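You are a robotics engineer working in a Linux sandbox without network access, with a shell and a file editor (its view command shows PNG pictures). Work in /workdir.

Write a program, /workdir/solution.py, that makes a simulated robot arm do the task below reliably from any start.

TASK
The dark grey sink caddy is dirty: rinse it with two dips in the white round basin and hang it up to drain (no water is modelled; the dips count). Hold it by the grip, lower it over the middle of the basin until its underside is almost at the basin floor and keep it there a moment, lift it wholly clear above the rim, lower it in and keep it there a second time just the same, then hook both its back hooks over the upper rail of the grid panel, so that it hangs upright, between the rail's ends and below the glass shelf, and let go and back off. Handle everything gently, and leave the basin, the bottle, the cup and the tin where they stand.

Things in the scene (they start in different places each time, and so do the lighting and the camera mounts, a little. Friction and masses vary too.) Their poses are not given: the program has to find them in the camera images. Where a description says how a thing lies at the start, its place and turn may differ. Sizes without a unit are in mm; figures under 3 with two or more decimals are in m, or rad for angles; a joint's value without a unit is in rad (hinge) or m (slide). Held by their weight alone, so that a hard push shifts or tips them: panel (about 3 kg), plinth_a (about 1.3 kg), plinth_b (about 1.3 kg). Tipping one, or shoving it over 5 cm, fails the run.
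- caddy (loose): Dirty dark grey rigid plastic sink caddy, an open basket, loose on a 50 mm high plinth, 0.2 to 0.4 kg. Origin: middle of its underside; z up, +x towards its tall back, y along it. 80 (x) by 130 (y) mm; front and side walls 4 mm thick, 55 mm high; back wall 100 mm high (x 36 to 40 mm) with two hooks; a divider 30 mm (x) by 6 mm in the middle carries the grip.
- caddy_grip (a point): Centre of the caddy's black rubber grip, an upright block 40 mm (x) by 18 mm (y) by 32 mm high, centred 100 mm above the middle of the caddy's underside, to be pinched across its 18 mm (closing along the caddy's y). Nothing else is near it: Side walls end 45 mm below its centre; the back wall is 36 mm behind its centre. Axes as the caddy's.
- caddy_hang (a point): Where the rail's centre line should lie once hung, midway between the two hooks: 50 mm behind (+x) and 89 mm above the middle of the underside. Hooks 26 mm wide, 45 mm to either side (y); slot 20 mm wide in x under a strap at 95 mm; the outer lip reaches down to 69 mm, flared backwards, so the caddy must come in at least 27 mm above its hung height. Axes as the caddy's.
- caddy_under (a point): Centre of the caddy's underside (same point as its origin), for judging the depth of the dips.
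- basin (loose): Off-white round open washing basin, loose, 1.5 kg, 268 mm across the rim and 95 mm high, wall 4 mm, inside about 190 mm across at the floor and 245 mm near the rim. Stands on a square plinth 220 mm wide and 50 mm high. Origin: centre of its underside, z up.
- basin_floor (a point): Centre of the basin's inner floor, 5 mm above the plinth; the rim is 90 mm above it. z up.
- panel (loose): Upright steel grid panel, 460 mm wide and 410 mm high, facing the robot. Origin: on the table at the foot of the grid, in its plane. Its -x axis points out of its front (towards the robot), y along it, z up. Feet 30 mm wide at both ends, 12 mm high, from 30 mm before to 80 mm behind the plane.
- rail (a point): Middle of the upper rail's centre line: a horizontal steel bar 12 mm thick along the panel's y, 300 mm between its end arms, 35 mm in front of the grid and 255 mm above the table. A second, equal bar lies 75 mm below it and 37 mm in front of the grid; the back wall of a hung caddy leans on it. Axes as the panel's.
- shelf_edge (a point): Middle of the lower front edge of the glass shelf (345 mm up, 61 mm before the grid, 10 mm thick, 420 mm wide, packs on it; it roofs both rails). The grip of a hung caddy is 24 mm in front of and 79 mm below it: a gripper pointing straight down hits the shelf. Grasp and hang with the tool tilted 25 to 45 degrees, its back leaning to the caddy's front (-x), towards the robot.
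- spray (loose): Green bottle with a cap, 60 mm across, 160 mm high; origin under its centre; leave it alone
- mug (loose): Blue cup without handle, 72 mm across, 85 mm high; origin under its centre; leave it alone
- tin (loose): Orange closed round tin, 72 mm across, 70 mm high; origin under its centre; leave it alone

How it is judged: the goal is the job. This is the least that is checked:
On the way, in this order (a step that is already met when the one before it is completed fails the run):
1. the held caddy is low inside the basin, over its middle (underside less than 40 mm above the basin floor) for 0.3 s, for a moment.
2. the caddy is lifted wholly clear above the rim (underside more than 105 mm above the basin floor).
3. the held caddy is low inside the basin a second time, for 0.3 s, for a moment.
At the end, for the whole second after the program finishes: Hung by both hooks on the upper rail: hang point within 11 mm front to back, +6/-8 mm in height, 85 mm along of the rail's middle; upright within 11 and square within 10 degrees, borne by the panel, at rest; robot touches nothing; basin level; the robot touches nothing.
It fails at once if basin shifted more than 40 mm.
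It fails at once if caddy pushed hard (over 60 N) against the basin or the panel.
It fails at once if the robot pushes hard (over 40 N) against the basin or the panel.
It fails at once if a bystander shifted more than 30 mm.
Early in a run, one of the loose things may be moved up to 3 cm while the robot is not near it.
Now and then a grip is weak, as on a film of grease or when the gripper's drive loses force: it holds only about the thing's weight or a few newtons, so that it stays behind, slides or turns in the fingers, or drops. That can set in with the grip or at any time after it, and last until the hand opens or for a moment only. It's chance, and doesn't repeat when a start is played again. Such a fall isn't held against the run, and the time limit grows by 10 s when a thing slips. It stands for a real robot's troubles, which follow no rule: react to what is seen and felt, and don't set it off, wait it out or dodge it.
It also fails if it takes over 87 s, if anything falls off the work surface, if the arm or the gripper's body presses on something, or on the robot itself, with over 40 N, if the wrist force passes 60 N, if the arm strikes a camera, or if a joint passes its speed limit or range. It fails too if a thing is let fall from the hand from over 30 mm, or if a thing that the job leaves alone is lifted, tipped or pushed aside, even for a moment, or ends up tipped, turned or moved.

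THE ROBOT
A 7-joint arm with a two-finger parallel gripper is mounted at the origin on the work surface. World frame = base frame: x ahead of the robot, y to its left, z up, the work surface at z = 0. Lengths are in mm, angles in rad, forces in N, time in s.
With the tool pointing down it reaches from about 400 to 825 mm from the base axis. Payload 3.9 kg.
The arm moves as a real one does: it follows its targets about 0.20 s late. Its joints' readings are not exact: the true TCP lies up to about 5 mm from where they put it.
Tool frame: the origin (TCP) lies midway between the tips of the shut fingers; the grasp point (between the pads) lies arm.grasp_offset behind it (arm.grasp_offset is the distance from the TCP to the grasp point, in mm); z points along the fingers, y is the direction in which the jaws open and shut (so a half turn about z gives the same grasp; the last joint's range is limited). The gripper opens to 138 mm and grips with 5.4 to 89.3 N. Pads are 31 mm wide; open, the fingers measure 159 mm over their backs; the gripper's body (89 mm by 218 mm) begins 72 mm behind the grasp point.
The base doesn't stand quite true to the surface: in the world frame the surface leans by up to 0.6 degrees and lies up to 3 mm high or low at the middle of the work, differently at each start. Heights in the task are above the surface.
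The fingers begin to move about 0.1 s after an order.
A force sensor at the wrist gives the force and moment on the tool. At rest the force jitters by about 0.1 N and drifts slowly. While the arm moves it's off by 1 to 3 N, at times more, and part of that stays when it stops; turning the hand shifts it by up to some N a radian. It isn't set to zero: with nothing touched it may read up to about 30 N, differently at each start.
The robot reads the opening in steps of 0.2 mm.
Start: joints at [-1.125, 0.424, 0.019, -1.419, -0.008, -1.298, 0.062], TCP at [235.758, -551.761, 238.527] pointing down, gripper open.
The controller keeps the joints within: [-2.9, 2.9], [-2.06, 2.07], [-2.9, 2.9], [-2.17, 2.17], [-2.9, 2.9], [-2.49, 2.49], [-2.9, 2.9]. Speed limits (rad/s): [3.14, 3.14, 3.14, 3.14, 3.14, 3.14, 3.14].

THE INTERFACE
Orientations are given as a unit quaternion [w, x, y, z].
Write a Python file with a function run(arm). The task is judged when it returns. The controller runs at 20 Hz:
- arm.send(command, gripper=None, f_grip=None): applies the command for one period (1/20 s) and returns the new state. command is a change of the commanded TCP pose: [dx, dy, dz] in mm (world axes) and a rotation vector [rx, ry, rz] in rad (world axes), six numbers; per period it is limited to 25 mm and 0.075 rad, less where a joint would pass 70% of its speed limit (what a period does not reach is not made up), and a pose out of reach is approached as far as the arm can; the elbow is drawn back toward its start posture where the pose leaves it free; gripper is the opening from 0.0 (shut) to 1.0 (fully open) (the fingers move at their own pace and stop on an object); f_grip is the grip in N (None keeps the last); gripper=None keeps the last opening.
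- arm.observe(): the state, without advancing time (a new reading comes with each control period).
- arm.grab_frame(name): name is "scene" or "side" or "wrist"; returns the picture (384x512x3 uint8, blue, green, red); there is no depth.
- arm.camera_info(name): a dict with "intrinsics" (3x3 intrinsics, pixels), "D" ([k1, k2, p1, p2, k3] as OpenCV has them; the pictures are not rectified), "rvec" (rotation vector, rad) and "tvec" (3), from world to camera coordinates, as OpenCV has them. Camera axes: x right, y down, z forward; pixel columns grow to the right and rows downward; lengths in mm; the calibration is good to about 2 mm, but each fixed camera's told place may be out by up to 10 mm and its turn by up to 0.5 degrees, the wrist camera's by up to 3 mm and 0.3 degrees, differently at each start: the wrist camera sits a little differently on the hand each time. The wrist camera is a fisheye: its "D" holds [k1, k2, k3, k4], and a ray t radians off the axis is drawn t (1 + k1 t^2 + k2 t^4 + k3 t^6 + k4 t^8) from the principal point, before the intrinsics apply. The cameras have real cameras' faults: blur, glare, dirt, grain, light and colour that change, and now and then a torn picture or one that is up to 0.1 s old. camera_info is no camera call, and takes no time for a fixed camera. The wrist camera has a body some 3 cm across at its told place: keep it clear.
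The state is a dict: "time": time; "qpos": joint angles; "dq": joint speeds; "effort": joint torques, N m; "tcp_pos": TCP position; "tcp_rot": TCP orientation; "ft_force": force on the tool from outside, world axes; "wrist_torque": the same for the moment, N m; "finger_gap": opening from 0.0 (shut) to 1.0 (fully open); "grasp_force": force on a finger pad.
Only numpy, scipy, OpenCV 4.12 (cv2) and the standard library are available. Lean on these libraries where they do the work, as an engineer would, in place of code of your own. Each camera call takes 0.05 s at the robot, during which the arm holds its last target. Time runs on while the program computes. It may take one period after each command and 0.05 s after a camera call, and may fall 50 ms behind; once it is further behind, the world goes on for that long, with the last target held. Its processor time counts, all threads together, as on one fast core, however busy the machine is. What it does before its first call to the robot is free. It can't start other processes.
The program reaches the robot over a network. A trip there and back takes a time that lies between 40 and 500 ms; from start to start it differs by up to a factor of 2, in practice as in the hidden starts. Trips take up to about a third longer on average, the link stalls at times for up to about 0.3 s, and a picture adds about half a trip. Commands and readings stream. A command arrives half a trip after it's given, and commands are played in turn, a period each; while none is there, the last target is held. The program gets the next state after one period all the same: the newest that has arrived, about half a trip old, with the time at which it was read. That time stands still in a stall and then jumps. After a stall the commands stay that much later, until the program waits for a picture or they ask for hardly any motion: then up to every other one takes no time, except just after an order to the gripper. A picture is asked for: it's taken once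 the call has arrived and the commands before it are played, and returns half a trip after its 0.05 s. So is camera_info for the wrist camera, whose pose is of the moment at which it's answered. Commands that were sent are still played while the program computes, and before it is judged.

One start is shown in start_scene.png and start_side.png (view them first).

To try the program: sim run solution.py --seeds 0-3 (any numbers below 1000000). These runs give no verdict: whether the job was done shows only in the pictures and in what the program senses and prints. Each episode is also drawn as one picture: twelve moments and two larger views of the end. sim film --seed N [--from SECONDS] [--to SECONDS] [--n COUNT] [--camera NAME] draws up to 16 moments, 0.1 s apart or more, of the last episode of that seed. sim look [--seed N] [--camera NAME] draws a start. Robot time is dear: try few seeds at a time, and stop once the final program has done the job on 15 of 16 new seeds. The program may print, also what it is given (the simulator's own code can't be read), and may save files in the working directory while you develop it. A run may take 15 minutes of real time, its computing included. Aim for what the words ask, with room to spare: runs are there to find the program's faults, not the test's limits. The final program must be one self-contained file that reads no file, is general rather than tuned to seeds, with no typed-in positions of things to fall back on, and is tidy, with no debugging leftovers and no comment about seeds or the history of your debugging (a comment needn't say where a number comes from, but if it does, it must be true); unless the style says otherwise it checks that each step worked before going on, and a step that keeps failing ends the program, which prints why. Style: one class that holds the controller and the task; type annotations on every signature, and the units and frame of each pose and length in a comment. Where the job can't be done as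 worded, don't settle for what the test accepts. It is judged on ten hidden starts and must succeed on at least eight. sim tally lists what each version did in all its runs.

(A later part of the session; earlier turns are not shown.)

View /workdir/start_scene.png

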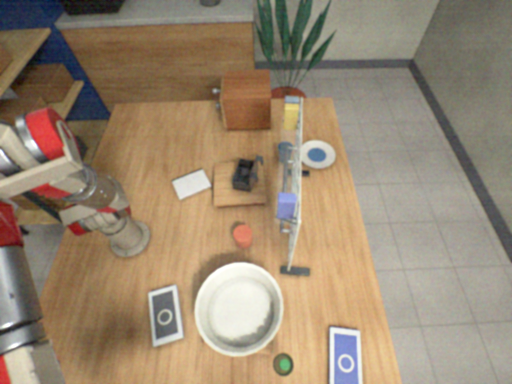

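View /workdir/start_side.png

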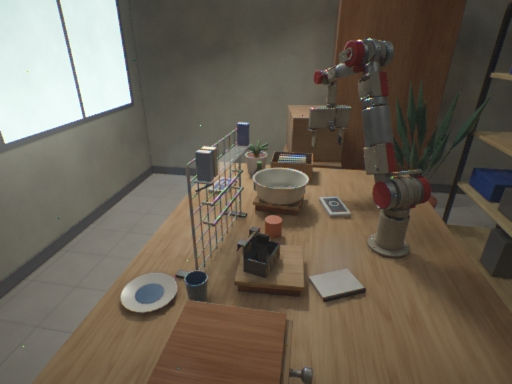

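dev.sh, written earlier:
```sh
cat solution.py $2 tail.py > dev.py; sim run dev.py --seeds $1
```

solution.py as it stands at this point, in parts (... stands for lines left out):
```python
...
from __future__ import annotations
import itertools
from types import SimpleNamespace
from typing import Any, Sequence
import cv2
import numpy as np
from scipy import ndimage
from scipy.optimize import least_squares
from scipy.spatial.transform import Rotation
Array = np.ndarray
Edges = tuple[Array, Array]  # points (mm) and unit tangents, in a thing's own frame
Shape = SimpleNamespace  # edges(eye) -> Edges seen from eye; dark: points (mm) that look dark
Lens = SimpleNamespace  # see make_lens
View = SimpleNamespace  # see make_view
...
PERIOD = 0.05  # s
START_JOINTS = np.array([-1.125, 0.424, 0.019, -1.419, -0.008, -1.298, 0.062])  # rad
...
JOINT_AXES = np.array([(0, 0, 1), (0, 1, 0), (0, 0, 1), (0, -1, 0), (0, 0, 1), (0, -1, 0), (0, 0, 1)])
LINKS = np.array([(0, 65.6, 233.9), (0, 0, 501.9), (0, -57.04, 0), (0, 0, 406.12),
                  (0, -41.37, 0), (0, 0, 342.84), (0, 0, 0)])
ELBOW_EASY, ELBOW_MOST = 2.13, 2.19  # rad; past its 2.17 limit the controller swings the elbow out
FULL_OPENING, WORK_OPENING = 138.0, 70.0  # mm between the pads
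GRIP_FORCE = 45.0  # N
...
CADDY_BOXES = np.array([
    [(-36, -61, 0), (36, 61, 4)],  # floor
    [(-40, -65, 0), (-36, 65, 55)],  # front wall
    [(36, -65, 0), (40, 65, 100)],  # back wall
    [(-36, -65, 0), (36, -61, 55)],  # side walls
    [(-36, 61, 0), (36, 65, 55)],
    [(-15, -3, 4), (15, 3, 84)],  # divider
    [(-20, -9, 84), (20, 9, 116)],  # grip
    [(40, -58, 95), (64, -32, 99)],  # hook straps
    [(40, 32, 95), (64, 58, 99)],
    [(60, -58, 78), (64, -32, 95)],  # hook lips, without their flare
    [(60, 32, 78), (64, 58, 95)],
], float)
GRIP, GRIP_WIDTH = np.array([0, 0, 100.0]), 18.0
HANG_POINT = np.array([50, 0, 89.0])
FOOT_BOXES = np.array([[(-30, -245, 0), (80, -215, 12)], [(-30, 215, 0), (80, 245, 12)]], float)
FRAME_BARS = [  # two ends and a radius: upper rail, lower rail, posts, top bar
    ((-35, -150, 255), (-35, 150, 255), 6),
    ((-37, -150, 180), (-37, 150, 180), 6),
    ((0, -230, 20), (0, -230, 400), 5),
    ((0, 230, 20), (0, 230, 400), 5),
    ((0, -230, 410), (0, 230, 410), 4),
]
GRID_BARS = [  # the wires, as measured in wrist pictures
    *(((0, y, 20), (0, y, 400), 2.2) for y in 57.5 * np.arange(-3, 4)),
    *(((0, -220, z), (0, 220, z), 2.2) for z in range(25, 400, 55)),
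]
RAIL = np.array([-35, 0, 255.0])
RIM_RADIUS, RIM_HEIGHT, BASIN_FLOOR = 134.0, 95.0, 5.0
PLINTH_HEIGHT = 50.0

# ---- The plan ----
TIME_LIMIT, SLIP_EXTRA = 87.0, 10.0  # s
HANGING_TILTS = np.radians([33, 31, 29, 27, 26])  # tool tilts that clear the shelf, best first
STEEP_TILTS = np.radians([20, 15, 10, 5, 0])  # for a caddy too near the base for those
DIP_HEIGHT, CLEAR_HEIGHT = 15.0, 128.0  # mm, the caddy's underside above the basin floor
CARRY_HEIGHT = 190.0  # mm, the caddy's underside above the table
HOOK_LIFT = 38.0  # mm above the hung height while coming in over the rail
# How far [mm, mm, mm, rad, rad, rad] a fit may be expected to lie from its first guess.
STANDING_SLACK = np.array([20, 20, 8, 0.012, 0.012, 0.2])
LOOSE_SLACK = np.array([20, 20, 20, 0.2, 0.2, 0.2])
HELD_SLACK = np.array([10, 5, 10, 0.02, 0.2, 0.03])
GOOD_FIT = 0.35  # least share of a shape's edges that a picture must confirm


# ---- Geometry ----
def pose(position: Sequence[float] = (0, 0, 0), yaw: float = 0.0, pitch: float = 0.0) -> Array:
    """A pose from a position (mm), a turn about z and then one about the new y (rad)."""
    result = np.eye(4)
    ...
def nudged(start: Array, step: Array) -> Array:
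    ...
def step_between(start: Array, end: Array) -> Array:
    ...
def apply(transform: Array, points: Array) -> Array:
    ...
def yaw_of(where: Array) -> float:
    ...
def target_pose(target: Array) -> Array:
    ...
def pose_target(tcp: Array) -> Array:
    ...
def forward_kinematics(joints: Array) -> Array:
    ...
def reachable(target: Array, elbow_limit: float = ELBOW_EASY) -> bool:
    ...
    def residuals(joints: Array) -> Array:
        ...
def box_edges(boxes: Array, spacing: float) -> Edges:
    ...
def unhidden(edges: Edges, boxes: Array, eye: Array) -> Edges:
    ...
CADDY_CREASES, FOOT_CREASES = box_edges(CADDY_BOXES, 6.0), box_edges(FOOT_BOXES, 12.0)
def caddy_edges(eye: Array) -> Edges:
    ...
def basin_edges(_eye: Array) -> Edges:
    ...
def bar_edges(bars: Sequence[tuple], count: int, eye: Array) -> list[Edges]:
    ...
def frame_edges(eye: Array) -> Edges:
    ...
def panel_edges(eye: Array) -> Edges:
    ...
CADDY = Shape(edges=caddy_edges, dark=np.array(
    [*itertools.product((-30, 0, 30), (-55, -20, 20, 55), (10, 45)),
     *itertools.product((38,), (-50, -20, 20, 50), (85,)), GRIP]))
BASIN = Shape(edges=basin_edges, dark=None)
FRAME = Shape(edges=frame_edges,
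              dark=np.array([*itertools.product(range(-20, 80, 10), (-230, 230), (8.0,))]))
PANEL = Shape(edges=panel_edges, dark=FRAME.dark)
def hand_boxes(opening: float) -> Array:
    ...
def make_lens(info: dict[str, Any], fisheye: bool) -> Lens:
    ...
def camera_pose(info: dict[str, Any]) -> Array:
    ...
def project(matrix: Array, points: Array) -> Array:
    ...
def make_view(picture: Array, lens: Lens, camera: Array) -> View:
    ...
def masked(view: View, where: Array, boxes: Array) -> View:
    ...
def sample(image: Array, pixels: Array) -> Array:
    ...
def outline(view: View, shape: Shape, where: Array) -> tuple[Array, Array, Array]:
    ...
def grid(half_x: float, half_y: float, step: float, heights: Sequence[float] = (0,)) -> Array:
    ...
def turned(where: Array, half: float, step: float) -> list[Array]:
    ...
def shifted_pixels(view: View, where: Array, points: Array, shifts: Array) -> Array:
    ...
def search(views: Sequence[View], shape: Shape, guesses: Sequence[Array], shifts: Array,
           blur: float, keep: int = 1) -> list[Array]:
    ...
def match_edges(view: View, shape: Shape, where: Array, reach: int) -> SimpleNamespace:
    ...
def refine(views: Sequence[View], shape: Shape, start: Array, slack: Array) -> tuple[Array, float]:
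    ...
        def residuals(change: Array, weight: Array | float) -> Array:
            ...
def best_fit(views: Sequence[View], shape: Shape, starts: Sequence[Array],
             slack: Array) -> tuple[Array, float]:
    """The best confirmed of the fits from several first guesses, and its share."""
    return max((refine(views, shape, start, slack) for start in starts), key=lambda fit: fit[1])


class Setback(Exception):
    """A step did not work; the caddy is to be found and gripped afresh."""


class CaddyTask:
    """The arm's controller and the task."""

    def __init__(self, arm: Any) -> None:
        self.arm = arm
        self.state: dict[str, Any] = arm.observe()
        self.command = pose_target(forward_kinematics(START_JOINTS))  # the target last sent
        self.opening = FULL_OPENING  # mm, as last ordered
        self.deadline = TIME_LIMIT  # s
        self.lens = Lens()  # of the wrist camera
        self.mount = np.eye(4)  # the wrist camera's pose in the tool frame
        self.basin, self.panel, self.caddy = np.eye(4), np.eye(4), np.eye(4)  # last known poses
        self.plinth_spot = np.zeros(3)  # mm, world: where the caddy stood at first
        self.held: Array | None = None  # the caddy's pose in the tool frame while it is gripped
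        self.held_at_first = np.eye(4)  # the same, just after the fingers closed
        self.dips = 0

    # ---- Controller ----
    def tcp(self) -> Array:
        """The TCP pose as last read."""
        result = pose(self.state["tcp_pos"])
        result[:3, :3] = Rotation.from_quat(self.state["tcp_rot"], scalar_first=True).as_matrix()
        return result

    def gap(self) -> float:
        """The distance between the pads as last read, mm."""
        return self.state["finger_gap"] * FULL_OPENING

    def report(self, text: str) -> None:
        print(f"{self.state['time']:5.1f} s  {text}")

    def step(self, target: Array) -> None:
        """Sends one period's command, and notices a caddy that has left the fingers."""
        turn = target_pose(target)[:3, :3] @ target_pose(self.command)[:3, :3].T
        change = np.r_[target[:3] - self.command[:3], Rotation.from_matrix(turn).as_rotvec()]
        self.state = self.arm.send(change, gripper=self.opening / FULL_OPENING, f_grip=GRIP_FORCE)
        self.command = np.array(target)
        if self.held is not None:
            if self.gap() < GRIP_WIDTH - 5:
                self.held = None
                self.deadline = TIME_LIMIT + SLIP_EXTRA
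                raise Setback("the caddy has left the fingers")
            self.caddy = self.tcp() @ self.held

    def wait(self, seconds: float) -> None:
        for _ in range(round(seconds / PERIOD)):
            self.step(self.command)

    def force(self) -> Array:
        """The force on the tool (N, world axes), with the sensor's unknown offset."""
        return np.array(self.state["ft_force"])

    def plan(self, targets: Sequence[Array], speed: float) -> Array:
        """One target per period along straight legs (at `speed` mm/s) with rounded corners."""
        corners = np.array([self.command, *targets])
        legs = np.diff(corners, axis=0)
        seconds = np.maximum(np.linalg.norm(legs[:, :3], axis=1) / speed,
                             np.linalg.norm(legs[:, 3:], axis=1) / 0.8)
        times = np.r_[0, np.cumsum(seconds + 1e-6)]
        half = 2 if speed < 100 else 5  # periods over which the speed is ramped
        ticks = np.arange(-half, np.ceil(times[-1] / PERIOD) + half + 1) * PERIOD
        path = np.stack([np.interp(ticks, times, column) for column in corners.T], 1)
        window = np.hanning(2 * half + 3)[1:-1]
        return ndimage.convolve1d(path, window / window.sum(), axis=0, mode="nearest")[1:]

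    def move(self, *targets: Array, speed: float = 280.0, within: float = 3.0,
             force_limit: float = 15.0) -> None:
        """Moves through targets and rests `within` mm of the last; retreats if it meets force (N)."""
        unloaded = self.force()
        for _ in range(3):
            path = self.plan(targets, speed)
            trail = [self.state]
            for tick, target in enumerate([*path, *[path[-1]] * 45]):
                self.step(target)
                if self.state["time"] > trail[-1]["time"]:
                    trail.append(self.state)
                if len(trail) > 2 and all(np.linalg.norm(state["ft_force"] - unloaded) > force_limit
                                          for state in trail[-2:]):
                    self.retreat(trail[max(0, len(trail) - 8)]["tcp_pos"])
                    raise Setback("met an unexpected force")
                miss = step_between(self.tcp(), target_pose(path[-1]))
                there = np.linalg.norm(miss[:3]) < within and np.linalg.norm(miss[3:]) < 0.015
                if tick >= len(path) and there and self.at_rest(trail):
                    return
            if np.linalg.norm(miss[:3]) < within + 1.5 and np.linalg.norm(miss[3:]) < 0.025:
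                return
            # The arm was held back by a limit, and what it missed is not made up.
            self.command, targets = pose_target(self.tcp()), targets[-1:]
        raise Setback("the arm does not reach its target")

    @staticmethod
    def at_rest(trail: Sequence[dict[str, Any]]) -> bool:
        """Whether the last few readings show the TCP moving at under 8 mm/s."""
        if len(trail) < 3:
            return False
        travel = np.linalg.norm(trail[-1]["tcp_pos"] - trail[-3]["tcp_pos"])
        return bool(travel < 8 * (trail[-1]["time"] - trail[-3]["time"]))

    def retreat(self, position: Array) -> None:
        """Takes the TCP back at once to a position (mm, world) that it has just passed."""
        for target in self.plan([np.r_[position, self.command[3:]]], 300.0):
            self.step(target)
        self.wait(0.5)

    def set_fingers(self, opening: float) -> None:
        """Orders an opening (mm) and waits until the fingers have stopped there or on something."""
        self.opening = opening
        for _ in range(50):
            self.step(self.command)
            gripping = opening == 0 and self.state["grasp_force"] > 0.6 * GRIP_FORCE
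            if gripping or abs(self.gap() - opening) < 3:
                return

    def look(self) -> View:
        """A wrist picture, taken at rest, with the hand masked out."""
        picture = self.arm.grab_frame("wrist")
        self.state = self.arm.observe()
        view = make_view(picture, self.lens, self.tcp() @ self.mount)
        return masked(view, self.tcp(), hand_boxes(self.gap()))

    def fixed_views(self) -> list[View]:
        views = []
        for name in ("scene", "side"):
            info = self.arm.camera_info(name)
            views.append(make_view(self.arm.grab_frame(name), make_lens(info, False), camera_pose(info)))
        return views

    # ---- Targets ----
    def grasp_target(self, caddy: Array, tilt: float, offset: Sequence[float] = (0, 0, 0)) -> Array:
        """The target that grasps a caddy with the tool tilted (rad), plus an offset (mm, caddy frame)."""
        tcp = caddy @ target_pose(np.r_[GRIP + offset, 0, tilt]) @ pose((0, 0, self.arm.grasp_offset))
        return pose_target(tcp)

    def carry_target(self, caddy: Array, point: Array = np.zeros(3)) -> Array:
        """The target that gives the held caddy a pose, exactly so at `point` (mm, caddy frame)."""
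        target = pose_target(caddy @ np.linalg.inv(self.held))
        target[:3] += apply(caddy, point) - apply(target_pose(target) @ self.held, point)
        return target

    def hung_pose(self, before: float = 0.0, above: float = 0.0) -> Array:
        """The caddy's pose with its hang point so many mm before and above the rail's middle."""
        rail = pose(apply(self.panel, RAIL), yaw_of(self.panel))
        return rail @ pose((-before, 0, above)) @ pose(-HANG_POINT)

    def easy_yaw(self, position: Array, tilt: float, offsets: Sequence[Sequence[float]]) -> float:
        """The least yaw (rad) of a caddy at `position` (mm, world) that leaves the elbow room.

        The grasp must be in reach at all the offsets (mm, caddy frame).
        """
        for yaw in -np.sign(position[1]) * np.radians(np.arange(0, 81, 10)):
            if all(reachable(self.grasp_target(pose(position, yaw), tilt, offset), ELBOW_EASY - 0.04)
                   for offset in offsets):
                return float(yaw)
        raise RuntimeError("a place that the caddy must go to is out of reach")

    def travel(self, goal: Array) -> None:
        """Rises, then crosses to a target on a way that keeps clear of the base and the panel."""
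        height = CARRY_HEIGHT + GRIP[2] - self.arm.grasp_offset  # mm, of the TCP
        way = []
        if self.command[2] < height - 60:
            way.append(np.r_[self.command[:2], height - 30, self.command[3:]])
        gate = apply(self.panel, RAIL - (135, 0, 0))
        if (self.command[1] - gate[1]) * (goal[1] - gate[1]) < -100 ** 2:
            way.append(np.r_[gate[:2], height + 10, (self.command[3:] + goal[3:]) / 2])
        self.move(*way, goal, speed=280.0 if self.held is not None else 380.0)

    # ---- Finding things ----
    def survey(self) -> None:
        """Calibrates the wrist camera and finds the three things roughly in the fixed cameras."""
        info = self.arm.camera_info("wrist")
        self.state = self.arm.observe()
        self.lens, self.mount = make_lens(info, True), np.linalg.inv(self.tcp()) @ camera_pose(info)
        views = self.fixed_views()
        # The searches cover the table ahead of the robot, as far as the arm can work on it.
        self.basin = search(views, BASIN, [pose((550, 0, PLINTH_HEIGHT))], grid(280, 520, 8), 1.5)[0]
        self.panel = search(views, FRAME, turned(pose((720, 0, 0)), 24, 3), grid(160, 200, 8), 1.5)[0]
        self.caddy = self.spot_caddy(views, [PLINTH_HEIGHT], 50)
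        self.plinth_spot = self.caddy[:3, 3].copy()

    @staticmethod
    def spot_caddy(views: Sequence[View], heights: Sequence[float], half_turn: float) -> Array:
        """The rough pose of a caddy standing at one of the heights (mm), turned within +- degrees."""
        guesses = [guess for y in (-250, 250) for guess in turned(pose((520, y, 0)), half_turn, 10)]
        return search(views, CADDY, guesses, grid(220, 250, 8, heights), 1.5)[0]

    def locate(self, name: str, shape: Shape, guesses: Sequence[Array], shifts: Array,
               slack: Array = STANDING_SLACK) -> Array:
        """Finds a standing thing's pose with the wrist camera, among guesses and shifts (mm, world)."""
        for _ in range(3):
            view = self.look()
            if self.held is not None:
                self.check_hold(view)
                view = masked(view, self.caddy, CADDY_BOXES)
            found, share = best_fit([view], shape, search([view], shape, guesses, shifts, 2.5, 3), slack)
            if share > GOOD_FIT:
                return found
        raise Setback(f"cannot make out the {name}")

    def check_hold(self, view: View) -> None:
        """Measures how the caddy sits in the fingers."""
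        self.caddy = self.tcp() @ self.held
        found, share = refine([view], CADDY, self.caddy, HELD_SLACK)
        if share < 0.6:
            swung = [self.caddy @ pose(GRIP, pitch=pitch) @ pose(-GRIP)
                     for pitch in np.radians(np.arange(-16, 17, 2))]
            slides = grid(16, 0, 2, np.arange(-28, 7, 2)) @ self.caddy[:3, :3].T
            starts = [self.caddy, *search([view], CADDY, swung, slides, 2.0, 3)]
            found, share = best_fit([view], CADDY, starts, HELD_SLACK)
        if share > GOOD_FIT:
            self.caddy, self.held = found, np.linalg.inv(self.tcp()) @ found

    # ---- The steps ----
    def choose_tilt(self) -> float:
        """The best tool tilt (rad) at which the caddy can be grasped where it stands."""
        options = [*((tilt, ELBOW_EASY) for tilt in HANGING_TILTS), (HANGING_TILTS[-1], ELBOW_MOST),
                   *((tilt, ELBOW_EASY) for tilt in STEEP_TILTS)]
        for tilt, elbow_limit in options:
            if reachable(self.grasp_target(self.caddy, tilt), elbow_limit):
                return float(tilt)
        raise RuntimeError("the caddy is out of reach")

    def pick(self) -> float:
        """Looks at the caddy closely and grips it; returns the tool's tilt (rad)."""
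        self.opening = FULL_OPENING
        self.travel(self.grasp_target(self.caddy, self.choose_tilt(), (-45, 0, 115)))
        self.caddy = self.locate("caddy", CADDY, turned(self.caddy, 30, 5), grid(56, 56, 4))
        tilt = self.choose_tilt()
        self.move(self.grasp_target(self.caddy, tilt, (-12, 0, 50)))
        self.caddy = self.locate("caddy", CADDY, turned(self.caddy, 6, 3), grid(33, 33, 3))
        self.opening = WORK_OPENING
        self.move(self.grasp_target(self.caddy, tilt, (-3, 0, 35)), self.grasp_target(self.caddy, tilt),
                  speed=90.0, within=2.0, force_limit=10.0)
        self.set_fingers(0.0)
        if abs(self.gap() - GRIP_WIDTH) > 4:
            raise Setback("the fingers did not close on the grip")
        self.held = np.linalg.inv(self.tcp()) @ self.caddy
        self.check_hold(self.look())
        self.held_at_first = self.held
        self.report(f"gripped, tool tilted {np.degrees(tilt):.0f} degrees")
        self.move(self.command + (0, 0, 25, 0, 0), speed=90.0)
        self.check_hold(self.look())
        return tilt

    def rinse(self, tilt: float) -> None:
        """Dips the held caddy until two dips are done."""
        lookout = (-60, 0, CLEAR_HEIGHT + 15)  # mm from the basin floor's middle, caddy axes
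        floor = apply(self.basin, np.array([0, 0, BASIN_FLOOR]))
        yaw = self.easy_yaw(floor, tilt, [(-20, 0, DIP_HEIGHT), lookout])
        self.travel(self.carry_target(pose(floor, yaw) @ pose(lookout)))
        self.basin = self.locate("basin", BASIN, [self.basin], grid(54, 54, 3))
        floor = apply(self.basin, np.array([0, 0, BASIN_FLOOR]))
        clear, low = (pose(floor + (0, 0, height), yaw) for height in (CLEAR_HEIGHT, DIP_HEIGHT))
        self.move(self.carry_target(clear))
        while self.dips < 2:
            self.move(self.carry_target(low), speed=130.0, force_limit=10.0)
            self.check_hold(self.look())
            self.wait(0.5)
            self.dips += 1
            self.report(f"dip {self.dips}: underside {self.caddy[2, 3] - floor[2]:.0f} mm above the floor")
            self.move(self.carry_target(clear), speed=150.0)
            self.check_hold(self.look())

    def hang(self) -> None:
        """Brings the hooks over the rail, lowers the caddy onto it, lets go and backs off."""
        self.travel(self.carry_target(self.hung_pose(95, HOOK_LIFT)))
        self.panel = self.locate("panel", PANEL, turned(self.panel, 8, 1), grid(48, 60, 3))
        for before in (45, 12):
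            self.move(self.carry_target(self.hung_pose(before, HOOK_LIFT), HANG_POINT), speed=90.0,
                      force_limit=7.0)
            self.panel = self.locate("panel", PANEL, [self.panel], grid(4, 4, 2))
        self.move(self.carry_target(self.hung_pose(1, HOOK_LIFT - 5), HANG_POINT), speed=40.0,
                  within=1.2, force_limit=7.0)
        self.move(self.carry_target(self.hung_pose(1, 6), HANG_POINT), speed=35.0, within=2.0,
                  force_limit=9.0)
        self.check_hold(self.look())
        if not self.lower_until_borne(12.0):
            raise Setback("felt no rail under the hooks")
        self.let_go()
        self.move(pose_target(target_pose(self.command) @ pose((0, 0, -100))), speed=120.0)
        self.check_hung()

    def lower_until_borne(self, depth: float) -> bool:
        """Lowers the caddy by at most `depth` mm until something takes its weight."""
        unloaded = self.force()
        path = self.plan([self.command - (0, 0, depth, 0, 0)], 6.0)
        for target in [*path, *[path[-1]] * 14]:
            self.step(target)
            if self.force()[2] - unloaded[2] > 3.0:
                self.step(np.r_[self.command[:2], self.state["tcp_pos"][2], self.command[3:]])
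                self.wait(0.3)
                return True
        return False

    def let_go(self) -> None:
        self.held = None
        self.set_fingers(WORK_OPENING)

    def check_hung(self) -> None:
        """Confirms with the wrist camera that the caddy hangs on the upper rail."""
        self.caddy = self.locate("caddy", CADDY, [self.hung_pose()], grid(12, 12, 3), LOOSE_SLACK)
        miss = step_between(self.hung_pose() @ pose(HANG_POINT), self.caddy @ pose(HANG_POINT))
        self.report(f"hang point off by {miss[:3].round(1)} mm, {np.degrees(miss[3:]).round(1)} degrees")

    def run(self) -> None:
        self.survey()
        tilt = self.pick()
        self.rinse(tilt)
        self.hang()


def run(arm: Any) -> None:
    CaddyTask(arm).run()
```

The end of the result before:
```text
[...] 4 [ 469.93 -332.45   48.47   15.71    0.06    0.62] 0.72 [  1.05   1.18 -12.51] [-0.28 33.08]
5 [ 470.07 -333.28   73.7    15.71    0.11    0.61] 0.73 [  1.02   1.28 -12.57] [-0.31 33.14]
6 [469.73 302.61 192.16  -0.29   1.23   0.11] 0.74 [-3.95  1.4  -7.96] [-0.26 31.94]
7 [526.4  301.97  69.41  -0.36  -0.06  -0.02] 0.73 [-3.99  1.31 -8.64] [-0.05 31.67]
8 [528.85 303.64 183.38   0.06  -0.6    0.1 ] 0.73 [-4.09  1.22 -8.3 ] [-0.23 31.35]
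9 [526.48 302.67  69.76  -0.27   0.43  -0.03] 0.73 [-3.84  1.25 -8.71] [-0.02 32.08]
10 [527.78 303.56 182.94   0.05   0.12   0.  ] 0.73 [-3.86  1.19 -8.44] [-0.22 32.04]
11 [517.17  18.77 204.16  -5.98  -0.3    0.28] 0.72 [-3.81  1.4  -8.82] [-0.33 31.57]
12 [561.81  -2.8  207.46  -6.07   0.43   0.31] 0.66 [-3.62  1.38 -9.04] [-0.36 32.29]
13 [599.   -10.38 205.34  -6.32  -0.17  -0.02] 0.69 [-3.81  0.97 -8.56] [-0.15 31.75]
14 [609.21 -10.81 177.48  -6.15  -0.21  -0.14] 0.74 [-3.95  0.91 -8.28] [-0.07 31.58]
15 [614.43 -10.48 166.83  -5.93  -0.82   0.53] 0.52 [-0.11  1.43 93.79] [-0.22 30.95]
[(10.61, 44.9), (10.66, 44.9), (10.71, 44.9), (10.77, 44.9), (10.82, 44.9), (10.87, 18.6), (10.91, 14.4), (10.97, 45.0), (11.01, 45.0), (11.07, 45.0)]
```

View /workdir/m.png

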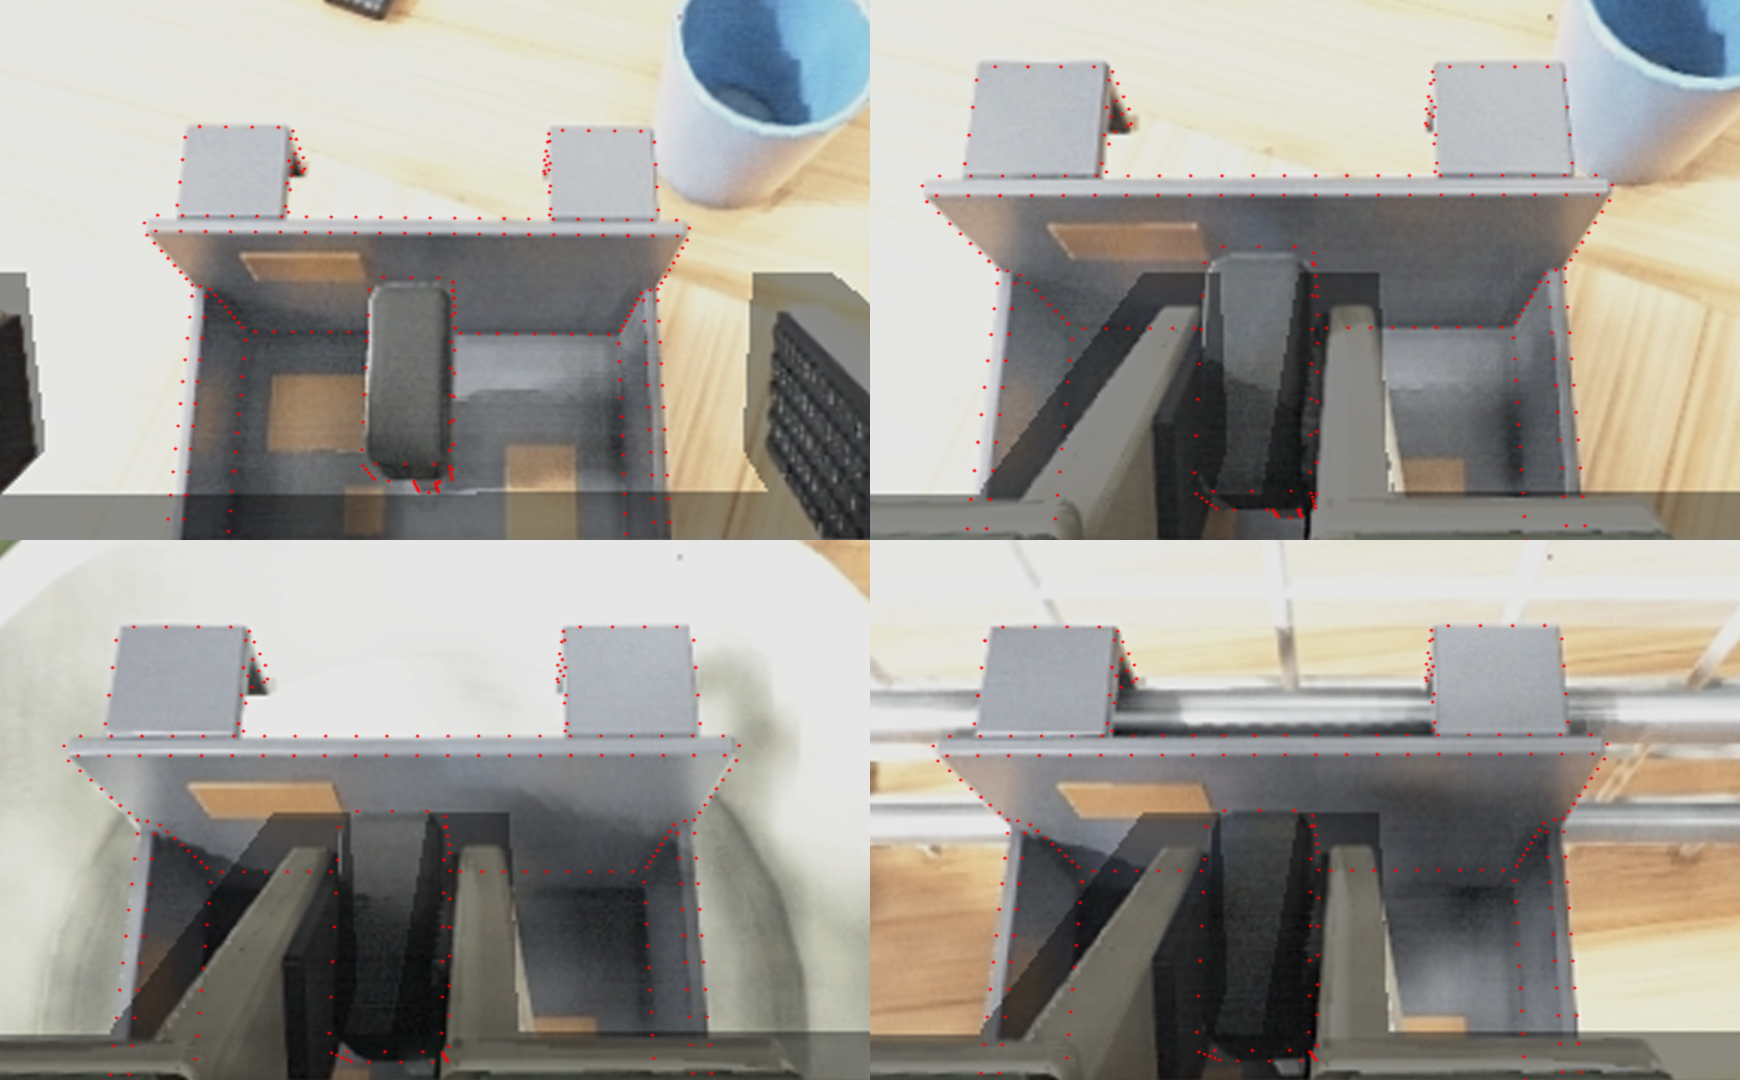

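```bash
cd /workdir; python3 - <<'E'
s=open('solution.py').read()
def rp(a,b):
    global s
    assert s.count(a)==1,a
    s=s.replace(a,b)
rp("((0, -220, z), (0, 220, z), 2.2) for z in range(25, 400, 55)","((4, -220, z), (4, 220, z), 2.2) for z in range(25, 400, 55)")
rp("TIME_LIMIT, SLIP_EXTRA = 87.0, 10.0  # s\n","ATTEMPTS = 6\nLAST_REGRIP = 52.0  # s; later there is no time to set down a caddy that has slid but is still held\n")
rp("GOOD_FIT = 0.35","GOOD_FIT = 0.3")
rp("        self.deadline = TIME_LIMIT  # s\n","")
rp("                self.deadline = TIME_LIMIT + SLIP_EXTRA\n","")
rp("        self.held_at_first = np.eye(4)  # the same, just after the fingers closed\n","        self.slipped = False  # whether the caddy has moved in the fingers since they closed\n")
rp("for _ in range(50):","for _ in range(40):")
a=s.index("    def travel(");b=s.index("    # ---- Finding things")
s=s[:a]+'''    def travel(self, goal: Array) -> None:
        """Leaves the panel, rises, and crosses to a target between the base and the panel."""
        height = CARRY_HEIGHT + GRIP[2] - self.arm.grasp_offset  # mm, of the TCP
        start = self.command
        from_rail = apply(np.linalg.inv(self.panel), start[:3]) - RAIL
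        if self.held is not None and from_rail[0] > -110 and abs(from_rail[1]) < 230:
            top = self.carry_target(self.hung_pose(0, HOOK_LIFT))[2]
            unhooked = start + (0, 0, np.clip(top - start[2], 0, HOOK_LIFT), 0, 0)
            start = unhooked - np.r_[self.panel[:3, 0] * (from_rail[0] + 115), 0, 0]
            self.move(unhooked, start, speed=70.0)
        way = []
        if start[2] < height - 60 and np.linalg.norm(goal[:2] - start[:2]) > 50:
            way.append(np.r_[start[:2], height - 30, start[3:]])
        gate = apply(self.panel, RAIL - (135, 0, 0))
        if (start[1] - gate[1]) * (goal[1] - gate[1]) < -100 ** 2:
            way.append(np.r_[gate[:2], height + 10, (start[3:] + goal[3:]) / 2])
        self.move(*way, goal, speed=280.0 if self.held is not None else 380.0)

'''+s[b:]
a=s.index("    def locate(")
s=s[:a]+'''    def locate(self, name: str, shape: Shape, guesses: Sequence[Array], shifts: Array,
               slack: Array = STANDING_SLACK, earlier: list[View] | None = None) -> Array:
        """Finds a thing's pose with the wrist camera, among guesses under shifts (mm, world).

        The fit also draws on the `earlier` views, to which the new one is added.
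        """
        earlier = [] if earlier is None else earlier
        for _ in range(2):
            view = self.look()
            if self.held is not None:
                self.measure_hold(view)
                view = masked(view, self.caddy, CADDY_BOXES)
            starts = search([view], FRAME if shape is PANEL else shape, guesses, shifts, 2.5, 3)
            found, share = best_fit([view], shape, starts, slack)
            if share > GOOD_FIT:
                earlier.append(view)
                return refine(earlier, shape, found, slack)[0]
        raise Setback(f"cannot make out the {name}")

    def measure_hold(self, view: View) -> None:
        """Checks in a wrist view whether the caddy has moved in the fingers, and follows it."""
        self.caddy = self.tcp() @ self.held
        found, share = refine([view], CADDY, self.caddy, HELD_SLACK)
        moved = np.linalg.norm(apply(found, HANG_POINT) - apply(self.caddy, HANG_POINT))
        if share > 0.5 and moved < 1.5:
            return
        swung = [self.caddy @ pose(GRIP, pitch=pitch) @ pose(-GRIP)
                 for pitch in np.radians(np.arange(-16, 17, 2))]
        slides = grid(16, 0, 2, np.arange(-28, 7, 2)) @ self.caddy[:3, :3].T
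        found, share = best_fit([view], CADDY, [found, *search([view], CADDY, swung, slides, 2.0, 5)],
                                HELD_SLACK)
        moved = np.linalg.norm(apply(found, HANG_POINT) - apply(self.caddy, HANG_POINT))
        if share > GOOD_FIT and moved > 2.5:
            self.report(f"the caddy has moved {moved:.0f} mm in the fingers")
            self.caddy, self.held, self.slipped = found, np.linalg.inv(self.tcp()) @ found, True

    def hold_tilt(self) -> float:
        """The tool's tilt (rad) while the held caddy is upright."""
        return float(pose_target(np.linalg.inv(self.held))[4])

    def needs_regrip(self) -> bool:
        """Whether the hold is too steep to hang with, or has proved weak while there is time."""
        weak = self.slipped or self.state["grasp_force"] < 0.5 * GRIP_FORCE
        return self.hold_tilt() < np.radians(23) or (weak and self.state["time"] < LAST_REGRIP)

    def require_good_hold(self) -> None:
        self.measure_hold(self.look())
        if self.needs_regrip():
            raise Setback("the hold is not good enough to go on with")

    def in_basin(self, reach: float = 80.0) -> bool:
        """Whether the caddy is in or over the basin, within `reach` mm of its axis."""
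        return bool(np.linalg.norm((self.caddy - self.basin)[:2, 3]) < reach)

    def is_hung(self) -> bool:
        """Whether the caddy, as last seen, hangs upright and square on the upper rail."""
        miss = step_between(self.hung_pose() @ pose(HANG_POINT), self.caddy @ pose(HANG_POINT))
        self.report(f"hang point {miss[:3].round(1)} mm from the rail's middle, "
                    f"caddy turned {np.degrees(miss[3:]).round(1)} degrees")
        return bool((np.abs(miss) < (9, 80, 8, 0.12, 0.17, 0.14)).all())

    def find_lost_caddy(self) -> None:
        """Looks for the caddy where it was last known to be, and failing that on the whole table."""
        self.opening = FULL_OPENING
        standing = pose(np.r_[self.caddy[:2, 3], 0], yaw_of(self.caddy))
        from_rail = apply(np.linalg.inv(self.panel), self.caddy[:3, 3]) - RAIL
        back = max(45, from_rail[0] + 135) if abs(from_rail[1]) < 300 else 45  # mm
        for tilt in np.radians([30, 20, 10]):
            lookout = self.grasp_target(standing, tilt, (-back, 0, 220))
            if reachable(lookout):
                break
        self.travel(lookout)
        guesses = turned(standing, 90, 6)
        view = self.look()
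        starts = search([view], CADDY, guesses, grid(110, 110, 5, (0, PLINTH_HEIGHT)), 2.5, 4)
        if from_rail[0] > -120:
            starts += search([view], CADDY, [self.hung_pose(), self.hung_pose(0, -75)],
                             grid(9, 60, 3), 2.5, 2)
        self.caddy, share = best_fit([view], CADDY, starts, LOOSE_SLACK)
        if share < GOOD_FIT:
            self.caddy = self.spot_caddy(self.fixed_views(), (0, PLINTH_HEIGHT), 90)

    # ---- The steps ----
    def choose_tilt(self) -> float:
        """The best tool tilt (rad) at which the caddy can be grasped where it stands."""
        options = [*((tilt, ELBOW_EASY) for tilt in HANGING_TILTS), (HANGING_TILTS[-1], ELBOW_MOST),
                   *((tilt, ELBOW_EASY) for tilt in STEEP_TILTS)]
        for tilt, elbow_limit in options:
            if reachable(self.grasp_target(self.caddy, tilt), elbow_limit):
                return float(tilt)
        raise Setback("the caddy is out of reach")

    def approach(self) -> None:
        """Brings the open hand over the roughly known caddy and measures its pose."""
        self.opening = FULL_OPENING
        self.travel(self.grasp_target(self.caddy, self.choose_tilt(), (-45, 0, 115)))
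        self.caddy = self.locate("caddy", CADDY, turned(self.caddy, 30, 5), grid(56, 56, 4))

    def grip(self) -> None:
        """Takes a last close look at the caddy, grips it, and lifts it a little to try the hold."""
        tilt = self.choose_tilt()
        self.move(self.grasp_target(self.caddy, tilt, (-12, 0, 50)), speed=200.0)
        self.caddy = self.locate("caddy", CADDY, turned(self.caddy, 6, 3), grid(33, 33, 3))
        self.opening = WORK_OPENING
        self.move(self.grasp_target(self.caddy, tilt, (-3, 0, 35)), self.grasp_target(self.caddy, tilt),
                  speed=90.0, within=2.0, force_limit=10.0)
        self.set_fingers(0.0)
        if abs(self.gap() - GRIP_WIDTH) > 4:
            self.set_fingers(WORK_OPENING)
            raise Setback("the fingers did not close on the grip")
        view = self.look()
        starts = search([view], CADDY, turned(self.caddy, 3, 1.5), grid(6, 6, 1.5), 2.0, 2)
        self.caddy, _ = best_fit([view], CADDY, [self.caddy, *starts], STANDING_SLACK)
        self.held, self.slipped = np.linalg.inv(self.tcp()) @ self.caddy, False
        self.report(f"gripped, tool tilted {np.degrees(tilt):.0f} degrees")
        if self.state["grasp_force"] > 0.5 * GRIP_FORCE:
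            self.move(self.command + (0, 0, 20, 0, 0), speed=90.0, within=4.0)
        self.require_good_hold()

    def set_down(self) -> None:
        """Stands the held caddy in the basin if it is there, else on its plinth, and lets go."""
        if self.in_basin():
            place = apply(self.basin, np.array([0, 0, BASIN_FLOOR]))
        else:
            place = self.plinth_spot
        yaw = yaw_of(self.caddy)
        if not reachable(self.grasp_target(pose(place, yaw), HANGING_TILTS[-1]), ELBOW_MOST):
            yaw = self.easy_yaw(place, HANGING_TILTS[1], [(0, 0, 0)])
        above = max(self.caddy[2, 3] - place[2], 5) if self.in_basin() else 30  # mm
        if np.linalg.norm(self.caddy[:2, 3] - place[:2]) > 50:
            self.travel(self.carry_target(pose(place + (0, 0, CLEAR_HEIGHT), yaw)))
        self.move(self.carry_target(pose(place + (0, 0, above), yaw)),
                  self.carry_target(pose(place + (0, 0, 5), yaw)), speed=110.0, force_limit=10.0)
        self.lower_until_borne(14.0)
        self.let_go()

    def rinse(self) -> None:
        """Dips the held caddy until two dips are done; a dip counts once the caddy is out again."""
        lookout = (-60, 0, CLEAR_HEIGHT + 15)  # mm from the basin floor's middle, caddy axes
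        floor = apply(self.basin, np.array([0, 0, BASIN_FLOOR]))
        inside = self.in_basin() and self.caddy[2, 3] < floor[2] + RIM_HEIGHT - BASIN_FLOOR
        if inside:
            yaw = yaw_of(self.caddy)
        else:
            yaw = self.easy_yaw(floor, self.hold_tilt(), [(-20, 0, DIP_HEIGHT), lookout])
            self.travel(self.carry_target(pose(floor, yaw) @ pose(lookout)))
        self.basin = self.locate("basin", BASIN, [self.basin], grid(54, 54, 3))
        floor = apply(self.basin, np.array([0, 0, BASIN_FLOOR]))
        clear, low = (pose(floor + (0, 0, height), yaw) for height in (CLEAR_HEIGHT, DIP_HEIGHT))
        if not inside:
            self.move(self.carry_target(clear), within=5.0)
        while self.dips < 2:
            self.move(self.carry_target(low), speed=130.0, force_limit=10.0)
            self.require_good_hold()
            self.wait(0.5)
            depth = self.caddy[2, 3] - floor[2]
            self.move(self.carry_target(clear), speed=150.0)
            self.measure_hold(self.look())
            top = self.caddy[2, 3] - floor[2]
            self.report(f"dip: underside down to {depth:.0f} mm above the floor, then up to {top:.0f} mm")
            self.dips += bool(depth < DIP_HEIGHT + 12 and top > CLEAR_HEIGHT - 16)

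    def hang(self) -> None:
        """Brings the hooks over the rail, lowers the caddy onto it, lets go and backs off."""
        views: list[View] = []
        self.travel(self.carry_target(self.hung_pose(95, HOOK_LIFT)))
        self.panel = self.locate("panel", PANEL, turned(self.panel, 8, 1), grid(48, 60, 3), earlier=views)
        for before in (45, 10):
            self.move(self.carry_target(self.hung_pose(before, HOOK_LIFT), HANG_POINT), speed=90.0,
                      force_limit=7.0)
            self.panel = self.locate("panel", PANEL, [self.panel], grid(4, 4, 2), earlier=views)
        self.move(self.carry_target(self.hung_pose(0, HOOK_LIFT - 4), HANG_POINT), speed=40.0,
                  within=1.5, force_limit=7.0)
        self.move(self.carry_target(self.hung_pose(0, 5), HANG_POINT), speed=35.0, within=2.0,
                  force_limit=9.0)
        if not self.lower_until_borne(13.0):
            raise Setback("felt no rail under the hooks")
        self.measure_hold(self.look())
        if not self.is_hung():
            raise Setback("the hooks are not on the rail")
        self.let_go()
        self.move(pose_target(target_pose(self.command) @ pose((0, 0, -100))), speed=130.0, within=6.0)
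        self.caddy = self.locate("caddy", CADDY, [self.caddy], grid(12, 12, 3), LOOSE_SLACK)
        if not self.is_hung():
            raise Setback("the caddy does not hang properly")

    def lower_until_borne(self, depth: float) -> bool:
        """Lowers the caddy by at most `depth` mm until something takes its weight."""
        unloaded = self.force()
        path = self.plan([self.command - (0, 0, depth, 0, 0)], 6.0)
        for target in [*path, *[path[-1]] * 14]:
            self.step(target)
            if self.force()[2] - unloaded[2] > 2.5:
                self.step(np.r_[self.command[:2], self.state["tcp_pos"][2] + 0.5, self.command[3:]])
                self.wait(0.3)
                return True
        return False

    def let_go(self) -> None:
        self.held = None
        self.set_fingers(WORK_OPENING)

    def attempt(self, first: bool) -> None:
        """Does what is left of the task, from whatever state the last attempt ended in."""
        if self.held is None:
            if not first:
                self.find_lost_caddy()
                if self.dips == 2 and self.is_hung():
                    return
            self.approach()
            if first:
                self.plinth_spot = self.caddy[:3, 3].copy()
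            self.grip()
        elif self.needs_regrip():
            self.set_down()
            self.grip()
        if self.dips < 2:
            self.rinse()
        self.hang()

    def run(self) -> None:
        self.survey()
        for attempt in range(ATTEMPTS):
            try:
                self.attempt(first=attempt == 0)
            except Setback as setback:
                self.report(f"setback: {setback}")
            else:
                self.report("done: the caddy is rinsed and hangs on the rail")
                return
        self.report(f"giving up after {ATTEMPTS} attempts, for the reason above")


def run(arm: Any) -> None:
    CaddyTask(arm).run()
'''
rp('raise RuntimeError("a place','raise Setback("a place')
open('solution.py','w').write(s)
E
sh dev.sh 1-4
```

```text
seed 1: ran (45.08 s, 1.05 s of it while the program computed)
  peaks (forces smoothed over 0.04 s; joint_speed as a share of its limit): {'wrist_N': 7.42, 'joint_speed': 0.41}
  printed:
     10.9 s  gripped, tool tilted 26 degrees
     23.8 s  dip: underside down to 14 mm above the floor, then up to 128 mm
     28.8 s  dip: underside down to 15 mm above the floor, then up to 128 mm
     40.9 s  hang point [ 0.7 -0.1 -0.6] mm from the rail's middle, caddy turned [-0.1 -0.2  0.3] degrees
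     43.6 s  hang point [-3.8  0.1  0.3] mm from the rail's middle, caddy turned [ 0.4 -2.9  0. ] degrees
     43.6 s  done: the caddy is rinsed and hangs on the rail
    rec 92e9b
seed 2: ran (42.0 s, 1.08 s of it while the program computed)
  peaks (forces smoothed over 0.04 s; joint_speed as a share of its limit): {'wrist_N': 9.45, 'joint_speed': 0.35}
  printed:
      8.3 s  gripped, tool tilted 26 degrees
     21.5 s  dip: underside down to 13 mm above the floor, then up to 128 mm
     26.4 s  dip: underside down to 14 mm above the floor, then up to 127 mm
     37.9 s  hang point [0.6 0.2 0.5] mm from the rail's middle, caddy turned [ 0.4 -0.1 -0.1] degrees
     40.5 s  hang point [-3.7 -1.   5. ] mm from the rail's middle, caddy turned [ 0.7 -2.2 -0.5] degrees
     40.5 s  done: the caddy is rinsed and hangs on the rail
    rec 21d51
seed 3: ran (22.55 s, 1.06 s of it while the program computed)
  peaks (forces smoothed over 0.04 s; joint_speed as a share of its limit): {'wrist_N': 4.46, 'joint_speed': 0.54}
  printed:
      9.3 s  gripped, tool tilted 31 degrees
     15.5 s  setback: cannot make out the basin
     16.6 s  setback: cannot make out the basin
     17.8 s  setback: cannot make out the basin
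     18.9 s  setback: cannot make out the basin
     20.0 s  setback: cannot make out the basin
     21.1 s  setback: cannot make out the basin
     21.1 s  giving up after 6 attempts, for the reason above
    rec f2916
seed 4: ran (41.44 s, 1.1 s of it while the program computed)
  peaks (forces smoothed over 0.04 s; joint_speed as a share of its limit): {'wrist_N': 11.24, 'joint_speed': 0.6}
  printed:
      8.7 s  gripped, tool tilted 33 degrees
     20.7 s  dip: underside down to 13 mm above the floor, then up to 128 mm
     25.2 s  dip: underside down to 14 mm above the floor, then up to 127 mm
     37.2 s  hang point [ 1.  -0.1 -3.6] mm from the rail's middle, caddy turned [-0.  -0.2  0.1] degrees
     40.0 s  hang point [-0.2  0.3 -3.3] mm from the rail's middle, caddy turned [ 0.2 -2.7 -0.2] degrees
     40.0 s  done: the caddy is rinsed and hangs on the rail
    rec cdc49
seed 1 drawn, picture: /workdir/pics/film_19_1.png
seed 2 drawn, picture: /workdir/pics/film_19_2.png
seed 3 drawn, picture: /workdir/pics/film_19_3.png
seed 4 drawn, picture: /workdir/pics/film_19_4.png
4 run
```

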